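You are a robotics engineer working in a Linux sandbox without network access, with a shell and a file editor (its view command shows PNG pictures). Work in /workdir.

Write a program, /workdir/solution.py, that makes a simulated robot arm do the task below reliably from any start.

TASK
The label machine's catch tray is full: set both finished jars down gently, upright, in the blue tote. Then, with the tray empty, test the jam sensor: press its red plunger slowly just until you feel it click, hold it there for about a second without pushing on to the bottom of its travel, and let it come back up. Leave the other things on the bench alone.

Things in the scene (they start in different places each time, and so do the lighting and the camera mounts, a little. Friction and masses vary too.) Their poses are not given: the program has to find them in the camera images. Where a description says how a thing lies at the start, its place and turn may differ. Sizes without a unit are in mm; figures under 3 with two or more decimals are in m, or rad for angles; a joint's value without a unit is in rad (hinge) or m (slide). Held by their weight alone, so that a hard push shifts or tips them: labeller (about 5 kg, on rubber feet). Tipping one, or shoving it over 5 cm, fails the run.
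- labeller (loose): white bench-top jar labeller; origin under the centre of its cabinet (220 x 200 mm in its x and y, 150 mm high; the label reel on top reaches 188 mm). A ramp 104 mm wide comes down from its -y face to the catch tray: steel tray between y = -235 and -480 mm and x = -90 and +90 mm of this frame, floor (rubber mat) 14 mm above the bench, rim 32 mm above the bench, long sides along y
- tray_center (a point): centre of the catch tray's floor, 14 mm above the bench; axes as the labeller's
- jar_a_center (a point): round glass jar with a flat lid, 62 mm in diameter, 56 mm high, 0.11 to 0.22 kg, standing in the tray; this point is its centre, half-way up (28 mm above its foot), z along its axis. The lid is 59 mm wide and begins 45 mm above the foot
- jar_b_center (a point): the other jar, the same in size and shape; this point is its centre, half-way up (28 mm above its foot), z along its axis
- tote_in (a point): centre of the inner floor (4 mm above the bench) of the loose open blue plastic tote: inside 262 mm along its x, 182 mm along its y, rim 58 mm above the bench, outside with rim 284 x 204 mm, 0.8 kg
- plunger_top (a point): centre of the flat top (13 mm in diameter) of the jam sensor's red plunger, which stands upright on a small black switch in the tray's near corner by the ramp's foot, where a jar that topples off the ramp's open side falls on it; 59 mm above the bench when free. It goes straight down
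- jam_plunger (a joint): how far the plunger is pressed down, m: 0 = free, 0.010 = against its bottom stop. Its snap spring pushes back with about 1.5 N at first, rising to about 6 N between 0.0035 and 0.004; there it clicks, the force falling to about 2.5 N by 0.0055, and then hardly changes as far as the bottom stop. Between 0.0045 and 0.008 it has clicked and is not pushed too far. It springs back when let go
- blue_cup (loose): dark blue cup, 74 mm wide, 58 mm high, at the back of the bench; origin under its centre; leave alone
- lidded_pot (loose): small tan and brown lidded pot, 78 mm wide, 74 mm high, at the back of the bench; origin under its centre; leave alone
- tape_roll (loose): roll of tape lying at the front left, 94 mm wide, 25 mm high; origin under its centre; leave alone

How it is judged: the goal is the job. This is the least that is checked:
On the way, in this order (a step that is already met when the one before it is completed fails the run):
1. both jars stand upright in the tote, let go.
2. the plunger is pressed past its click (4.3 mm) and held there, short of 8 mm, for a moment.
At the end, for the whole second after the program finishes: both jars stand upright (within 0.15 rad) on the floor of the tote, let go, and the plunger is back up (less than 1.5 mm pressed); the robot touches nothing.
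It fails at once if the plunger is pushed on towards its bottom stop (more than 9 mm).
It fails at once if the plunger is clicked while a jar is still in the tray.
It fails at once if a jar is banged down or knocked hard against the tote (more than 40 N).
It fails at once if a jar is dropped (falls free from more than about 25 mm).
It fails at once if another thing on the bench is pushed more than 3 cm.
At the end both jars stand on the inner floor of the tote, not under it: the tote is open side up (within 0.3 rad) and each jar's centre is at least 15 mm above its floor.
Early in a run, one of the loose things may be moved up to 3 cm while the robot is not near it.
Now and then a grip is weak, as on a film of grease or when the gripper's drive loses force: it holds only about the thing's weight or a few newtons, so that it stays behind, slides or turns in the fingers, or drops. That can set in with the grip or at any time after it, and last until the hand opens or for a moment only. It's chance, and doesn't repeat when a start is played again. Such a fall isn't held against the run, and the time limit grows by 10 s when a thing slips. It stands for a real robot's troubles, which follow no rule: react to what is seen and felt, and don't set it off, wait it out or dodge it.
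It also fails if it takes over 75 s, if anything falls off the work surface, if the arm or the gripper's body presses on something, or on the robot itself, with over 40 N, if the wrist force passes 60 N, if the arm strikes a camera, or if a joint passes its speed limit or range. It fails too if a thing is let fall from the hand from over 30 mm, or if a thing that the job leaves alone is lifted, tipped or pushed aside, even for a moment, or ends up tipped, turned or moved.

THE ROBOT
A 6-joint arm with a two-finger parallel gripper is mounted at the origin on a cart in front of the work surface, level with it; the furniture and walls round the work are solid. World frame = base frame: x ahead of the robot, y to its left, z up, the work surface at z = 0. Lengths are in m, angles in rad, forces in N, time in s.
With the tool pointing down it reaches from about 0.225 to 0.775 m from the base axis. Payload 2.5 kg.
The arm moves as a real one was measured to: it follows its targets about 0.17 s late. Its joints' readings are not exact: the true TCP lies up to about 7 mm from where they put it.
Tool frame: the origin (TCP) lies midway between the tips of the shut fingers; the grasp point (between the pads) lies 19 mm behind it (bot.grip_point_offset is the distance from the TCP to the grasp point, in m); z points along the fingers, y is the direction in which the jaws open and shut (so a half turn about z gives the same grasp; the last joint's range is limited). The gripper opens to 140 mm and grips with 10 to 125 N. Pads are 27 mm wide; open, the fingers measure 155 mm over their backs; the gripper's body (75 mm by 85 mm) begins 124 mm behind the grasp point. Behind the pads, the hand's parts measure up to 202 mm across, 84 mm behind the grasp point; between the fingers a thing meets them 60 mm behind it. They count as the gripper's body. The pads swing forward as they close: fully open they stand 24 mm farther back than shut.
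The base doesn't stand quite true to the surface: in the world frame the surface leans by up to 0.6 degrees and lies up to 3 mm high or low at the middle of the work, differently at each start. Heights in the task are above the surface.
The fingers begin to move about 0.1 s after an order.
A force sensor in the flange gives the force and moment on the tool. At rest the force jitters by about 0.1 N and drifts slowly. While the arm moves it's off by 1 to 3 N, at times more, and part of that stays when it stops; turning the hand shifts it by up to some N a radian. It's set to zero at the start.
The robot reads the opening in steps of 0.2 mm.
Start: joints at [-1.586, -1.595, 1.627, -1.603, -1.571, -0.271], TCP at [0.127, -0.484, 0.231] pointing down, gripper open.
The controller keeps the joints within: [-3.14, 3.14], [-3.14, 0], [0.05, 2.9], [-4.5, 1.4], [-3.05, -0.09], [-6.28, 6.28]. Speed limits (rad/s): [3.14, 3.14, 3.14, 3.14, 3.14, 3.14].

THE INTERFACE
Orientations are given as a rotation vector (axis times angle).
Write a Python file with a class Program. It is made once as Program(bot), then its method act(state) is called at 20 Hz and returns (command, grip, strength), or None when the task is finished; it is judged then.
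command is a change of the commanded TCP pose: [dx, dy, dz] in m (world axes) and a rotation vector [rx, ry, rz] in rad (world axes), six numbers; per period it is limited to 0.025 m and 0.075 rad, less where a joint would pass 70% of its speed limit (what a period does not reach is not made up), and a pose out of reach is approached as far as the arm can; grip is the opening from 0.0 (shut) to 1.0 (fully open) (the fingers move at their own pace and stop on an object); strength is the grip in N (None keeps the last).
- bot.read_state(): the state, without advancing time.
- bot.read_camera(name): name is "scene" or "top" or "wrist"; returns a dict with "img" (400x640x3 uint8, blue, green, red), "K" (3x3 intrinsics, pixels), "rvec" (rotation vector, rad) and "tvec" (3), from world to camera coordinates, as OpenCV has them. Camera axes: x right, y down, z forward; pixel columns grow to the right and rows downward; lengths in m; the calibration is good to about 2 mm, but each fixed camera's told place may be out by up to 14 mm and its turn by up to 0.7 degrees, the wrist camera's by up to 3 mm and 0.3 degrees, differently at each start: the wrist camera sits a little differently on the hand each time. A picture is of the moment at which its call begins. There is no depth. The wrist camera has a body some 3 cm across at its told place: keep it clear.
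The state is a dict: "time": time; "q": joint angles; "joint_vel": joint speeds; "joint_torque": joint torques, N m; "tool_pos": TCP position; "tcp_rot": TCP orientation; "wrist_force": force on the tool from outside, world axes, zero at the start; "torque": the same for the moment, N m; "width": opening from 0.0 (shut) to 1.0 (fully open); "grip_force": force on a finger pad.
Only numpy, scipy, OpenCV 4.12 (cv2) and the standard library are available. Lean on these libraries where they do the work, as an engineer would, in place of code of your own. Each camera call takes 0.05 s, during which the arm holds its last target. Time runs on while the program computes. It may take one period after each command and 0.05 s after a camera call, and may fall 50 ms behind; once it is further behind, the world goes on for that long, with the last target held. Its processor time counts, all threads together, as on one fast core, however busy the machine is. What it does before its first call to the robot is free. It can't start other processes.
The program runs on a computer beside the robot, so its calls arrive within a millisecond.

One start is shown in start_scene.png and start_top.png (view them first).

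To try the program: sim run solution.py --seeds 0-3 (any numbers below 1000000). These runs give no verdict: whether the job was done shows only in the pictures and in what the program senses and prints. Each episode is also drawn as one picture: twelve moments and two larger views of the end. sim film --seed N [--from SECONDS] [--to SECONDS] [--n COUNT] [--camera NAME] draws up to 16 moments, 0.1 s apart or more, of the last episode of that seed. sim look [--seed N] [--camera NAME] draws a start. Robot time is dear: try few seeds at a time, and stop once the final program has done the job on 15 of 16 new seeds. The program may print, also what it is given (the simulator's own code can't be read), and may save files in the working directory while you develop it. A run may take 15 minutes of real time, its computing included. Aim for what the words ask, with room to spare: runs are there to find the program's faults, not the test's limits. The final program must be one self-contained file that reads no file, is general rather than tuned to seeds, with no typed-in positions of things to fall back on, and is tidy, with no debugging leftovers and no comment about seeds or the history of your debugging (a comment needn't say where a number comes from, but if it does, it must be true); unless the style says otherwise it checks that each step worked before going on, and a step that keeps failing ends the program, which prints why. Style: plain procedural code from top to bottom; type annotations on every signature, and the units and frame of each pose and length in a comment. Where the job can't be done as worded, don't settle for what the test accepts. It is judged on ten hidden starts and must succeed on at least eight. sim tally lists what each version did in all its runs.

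View /workdir/start_scene.png

View /workdir/start_top.png

```bash
cd /workdir; ls -la; sim --help; sim run --help; sim look --help; sim film --help; python3 -V; nproc
```

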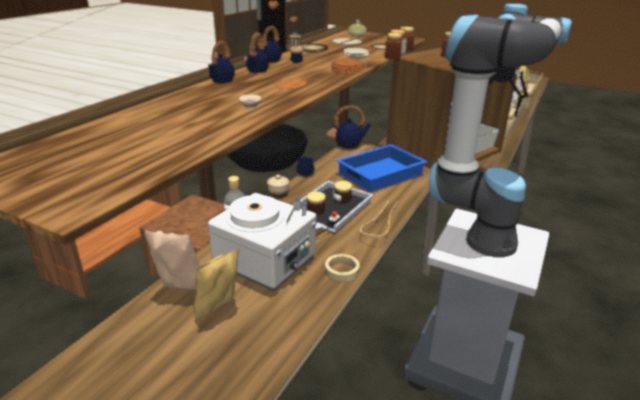

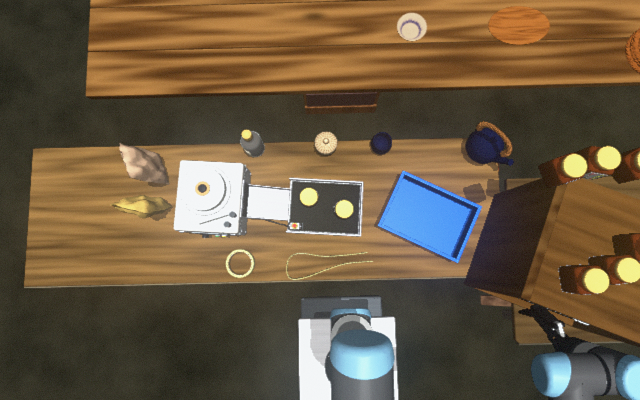

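```text
total 784
drwxr-xr-x  3 agent agent   4096 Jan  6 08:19 .
drwxr-xr-x 23 root  root    4096 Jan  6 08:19 ..
drwxr-xr-x  2 agent agent   4096 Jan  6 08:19 pics
-rw-r--r--  1 agent agent 365263 Jan  1  1970 start_scene.png
-rw-r--r--  1 agent agent 420407 Jan  1  1970 start_top.png
usage: sim [-h] {run,look,film,tally} ...

positional arguments:
  {run,look,film,tally}

options:
  -h, --help            show this help message and exit
usage: sim run [-h] [--seeds SEEDS] [--film] program

positional arguments:
  program

options:
  -h, --help     show this help message and exit
  --seeds SEEDS
  --film
usage: sim look [-h] [--seed SEED] [--camera CAMERA]

options:
  -h, --help       show this help message and exit
  --seed SEED
  --camera CAMERA
usage: sim film [-h] [--seed SEED] [--from START] [--to STOP] [--n N]
                [--camera CAMERA]

options:
  -h, --help       show this help message and exit
  --seed SEED
  --from START
  --to STOP
  --n N
  --camera CAMERA
Python 3.13.15
4
```

```bash
cd /workdir; cat > probe.py <<'E'
import numpy as np, cv2, pickle, os, glob
class Program:
    def __init__(s,bot):
        s.bot=bot
    def act(s,st):
        d={n:s.bot.read_camera(n) for n in ("scene","top","wrist")}
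        d['st']=st; d['off']=s.bot.grip_point_offset
        os.makedirs('/workdir/d',exist_ok=True)
        k=len(glob.glob('/workdir/d/s*.pkl'))
        pickle.dump(d,open(f'/workdir/d/s{k}_{os.getpid()}.pkl','wb'))
        print(st,d['off'])
        for n in ("scene","top","wrist"):
            R=cv2.Rodrigues(np.array(d[n]['rvec']))[0]
            print(n,d[n]['K'],R,-R.T@np.array(d[n]['tvec']))
        return None
E
sim run probe.py --seeds 0; ls d pics; for s in 1 2 3 4 5 6; do sim look --seed $s --camera top; done; sim look --seed 0 --camera wrist
```

```text
seed 0: ran (1.45 s)
  peaks (forces smoothed over 0.04 s; joint_speed as a share of its limit): {'wrist_N': 0.02, 'joint_speed': 0.0}
  printed:
    {'time': 0.0, 'q': array([-1.586304, -1.5945  ,  1.627212, -1.6035  , -1.5708  , -0.27132 ]), 'joint_vel': array([ 0.00083007, -0.00063944, -0.00165303, -0.00072833, -0.00132728,
            0.00012771]), 'joint_torque': array([-6.16034706e-02, -2.25095654e+01, -2.36927907e+01, -2.64977667e+00,
            1.18316990e-03,  8.62704532e-03]), 'tool_pos': array([ 0.12651266, -0.48373431,  0.23119296]), 'tcp_rot': array([-2.48665326e+00,  1.91993018e+00,  1.24530526e-05]), 'wrist_force': array([0., 0., 0.]), 'torque': array([-5.09248747e-05, -7.16529256e-04,  4.33435999e-04]), 'grip_force': 0.0, 'width': 1.0003499999999999} 0.0188
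    scene [[483.15936806   0.         320.87535561]
     [  0.         483.15936806 196.8040901 ]
     [  0.           0.           1.        ]] [[-0.89944222 -0.4364121  -0.023413  ]
     [-0.19188593  0.44247257 -0.87601245]
     [ 0.39266205 -0.78342996 -0.48171985]] [-0.11796626  1.30636591  0.82660334]
    top [[401.71166414   0.         321.59024378]
     [  0.         401.71166414 202.48163924]
     [  0.           0.           1.        ]] [[-0.00304123 -0.99998642 -0.00423308]
     [-0.99229725  0.00354203 -0.123829  ]
     [ 0.12384232  0.00382388 -0.99229454]] [0.3919692  0.08385554 1.37621647]
    wrist [[363.86501241   0.         322.38379397]
     [  0.         363.86501241 199.45884003]
     [  0.           0.           1.        ]] [[-9.67194638e-01 -2.54035847e-01  5.66366954e-04]
     [-2.46559888e-01  9.39263544e-01  2.38730428e-01]
     [-6.11780544e-02  2.30759146e-01 -9.71085713e-01]] [ 0.13152989 -0.56572935  0.45574085]
1 run
d:
s0_860.pkl

pics:
picture: /workdir/pics/look_1.png
picture: /workdir/pics/look_2.png
picture: /workdir/pics/look_3.png
picture: /workdir/pics/look_4.png
picture: /workdir/pics/look_5.png
picture: /workdir/pics/look_6.png
picture: /workdir/pics/look_7.png
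```

```bash
cd /workdir; python3 -c "
import cv2,numpy as np
im=[cv2.imread(f'pics/look_{i}.png') for i in range(1,8)]
print([i.shape for i in im])
cv2.imwrite('m.png',np.vstack([np.hstack(im[i:i+2]) for i in (0,2,4)]))
"
```

View /workdir/m.png

View /workdir/pics/look_7.png

```text
[(400, 640, 3), (400, 640, 3), (400, 640, 3), (400, 640, 3), (400, 640, 3), (400, 640, 3), (400, 640, 3)]
```

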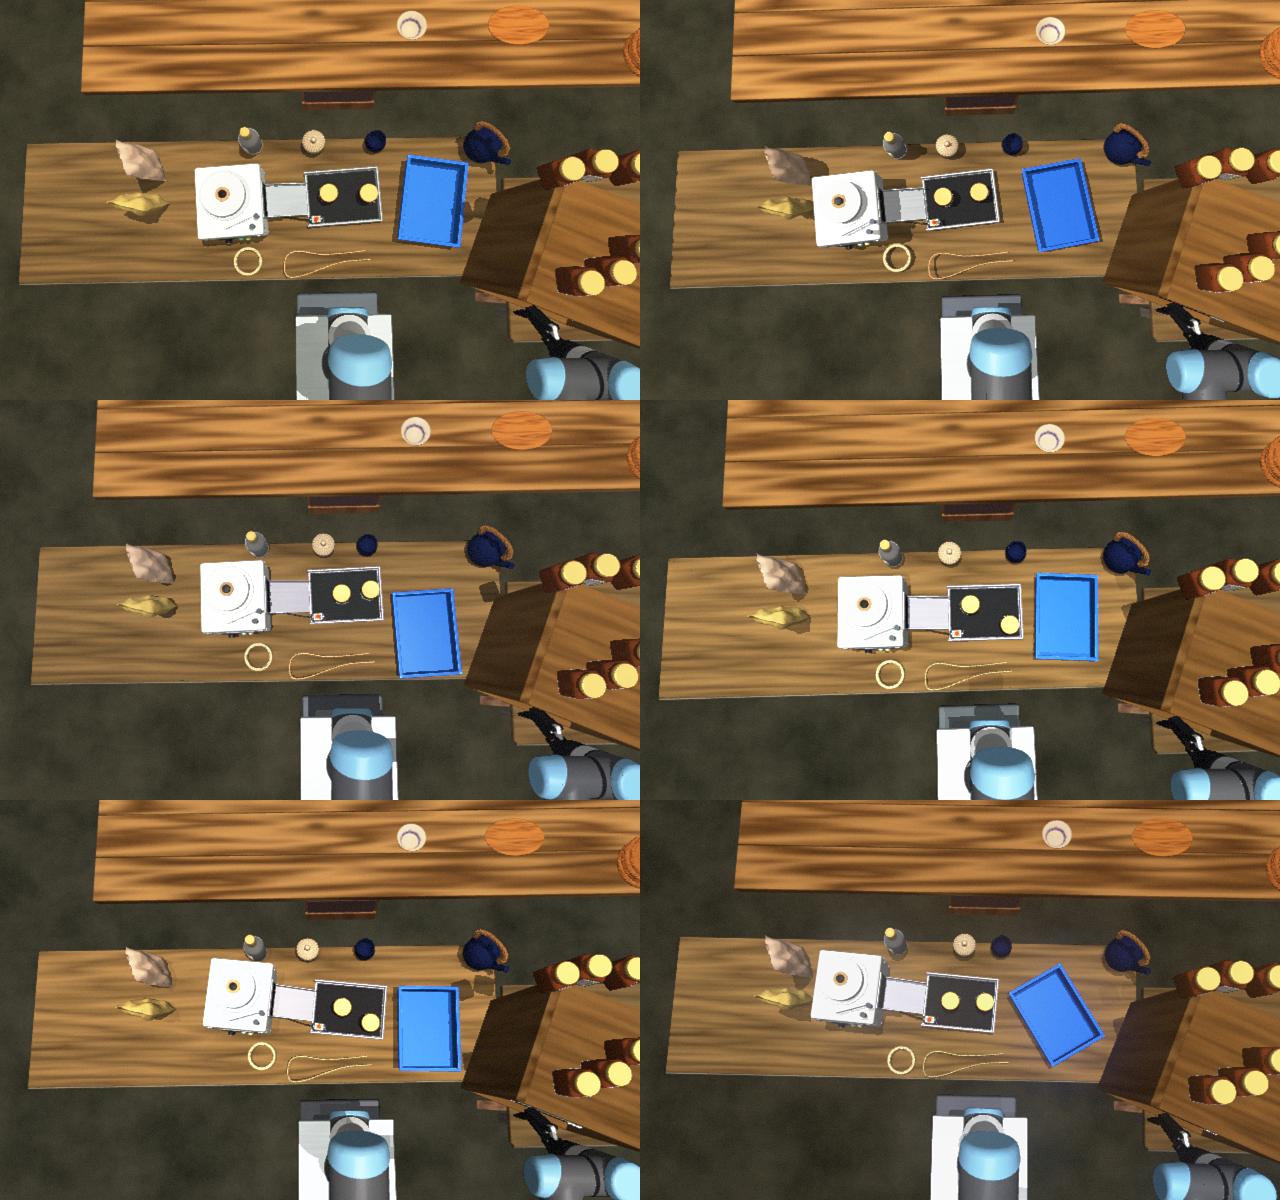

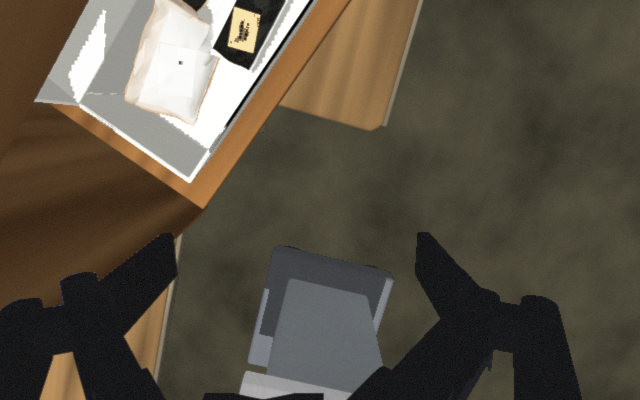

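```bash
cd /workdir; python3 -c "
import cv2,numpy as np,pickle,glob
d=pickle.load(open(glob.glob('d/s0*')[0],'rb'))
t=d['top']['img'][100:400,380:640]; s=d['scene']['img'][0:300,320:580]
cv2.imwrite('m.png',np.hstack([cv2.resize(x,None,fx=3,fy=3,interpolation=cv2.INTER_CUBIC) for x in (t,s)]))
"
```

View /workdir/m.png

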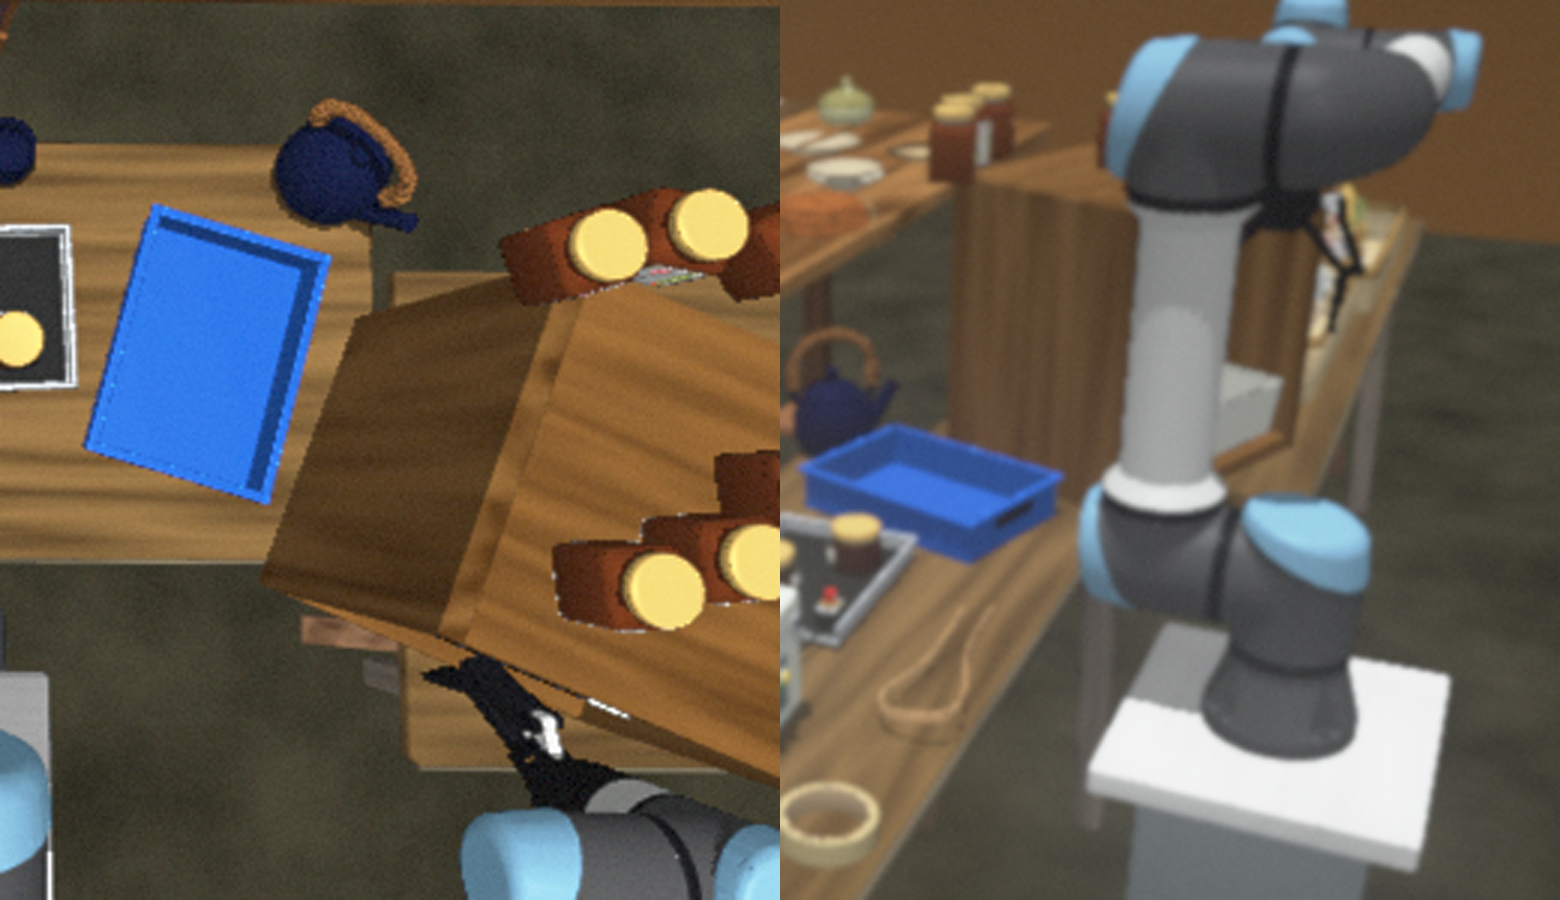

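```bash
cd /workdir; cat > g.py <<'E'
import cv2,numpy as np,pickle,glob
def ray(c,uv):
    R=cv2.Rodrigues(np.array(c['rvec']))[0]; o=-R.T@np.array(c['tvec'])
    return o,R.T@np.linalg.solve(c['K'],[uv[0],uv[1],1.])
def at(c,uv,z):
    o,d=ray(c,uv); return o+d*(z-o[2])/d[2]
def pr(c,p):
    return cv2.projectPoints(np.array(p,float).reshape(-1,3),np.array(c['rvec']),np.array(c['tvec']),c['K'],None)[0].reshape(-1,2)
E
python3 -c "
from g import *
d=pickle.load(open(glob.glob('d/s0*')[0],'rb'))
T=d['top'];S=d['scene']
f=lambda x,y:(380+x/3,100+y/3)
print('base',at(T,f(262,580),0),at(T,f(357,318),0))
for z in (.3,.35,.4,.45): print(z,at(T,f(440,632),z),at(T,f(555,290),z),at(T,f(780,785),z))
print('tote',[at(T,f(*p),.058) for p in ((155,205),(330,257),(268,505),(84,447))])
print('teapot',at(T,f(330,175),.06))
print('table',at(T,(300,97),0),at(T,(300,97),.2),at(T,(300,97),.3),at(T,(340,102),0))
print('bench',at(T,(300,140),0),at(T,(300,283),0))
from scipy.spatial.transform import Rotation as Ro
R=Ro.from_rotvec(d['st']['tcp_rot']).as_matrix();print(R)
W=d['wrist'];Rc=cv2.Rodrigues(W['rvec'])[0];o=-Rc.T@W['tvec']
print(R.T@(o-d['st']['tool_pos']),R.T@Rc.T)
"
```

```text
base [ 0.25502516 -0.39853788  0.        ] [ 0.54934173 -0.52149206  0.        ]
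0.3 [ 0.24019586 -0.4456872   0.3       ] [ 0.53975044 -0.56871318  0.3       ] [ 0.11199241 -0.72727802  0.3       ]
0.35 [ 0.24724711 -0.42108515  0.35      ] [ 0.53288466 -0.53839546  0.35      ] [ 0.12499987 -0.68959353  0.35      ]
0.4 [ 0.25429836 -0.39648309  0.4       ] [ 0.52601889 -0.50807773  0.4       ] [ 0.13800732 -0.65190903  0.4       ]
0.45 [ 0.2613496  -0.37188103  0.45      ] [ 0.51915311 -0.47776     0.45      ] [ 0.15101478 -0.61422453  0.45      ]
tote [array([ 0.67006371, -0.27890443,  0.058     ]), array([ 0.61072404, -0.4700847 ,  0.058     ]), array([ 0.34005261, -0.38846703,  0.058     ]), array([ 0.40280197, -0.19203132,  0.058     ])]
teapot [ 0.70290861 -0.47432087  0.06      ]
table [0.94352123 0.16508837 0.        ] [0.8633664  0.15328313 0.2       ] [0.82328898 0.14738051 0.3       ] [0.9242841 0.0224674 0.       ]
bench [0.78574177 0.16451791 0.        ] [0.29061794 0.16272777 0.        ]
[[ 2.53031384e-01 -9.67458071e-01 -3.54363939e-06]
 [-9.67458071e-01 -2.53031384e-01  8.38275425e-06]
 [-9.00661524e-06  1.30722262e-06 -1.00000000e+00]]
[ 0.08059426  0.01589365 -0.2245486 ] [[ 1.03842776e-03 -9.71087636e-01 -2.38721020e-01]
 [ 9.99999301e-01  8.73510723e-04  7.96626820e-04]
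 [-5.65069085e-04 -2.38721680e-01  9.71087864e-01]]
```

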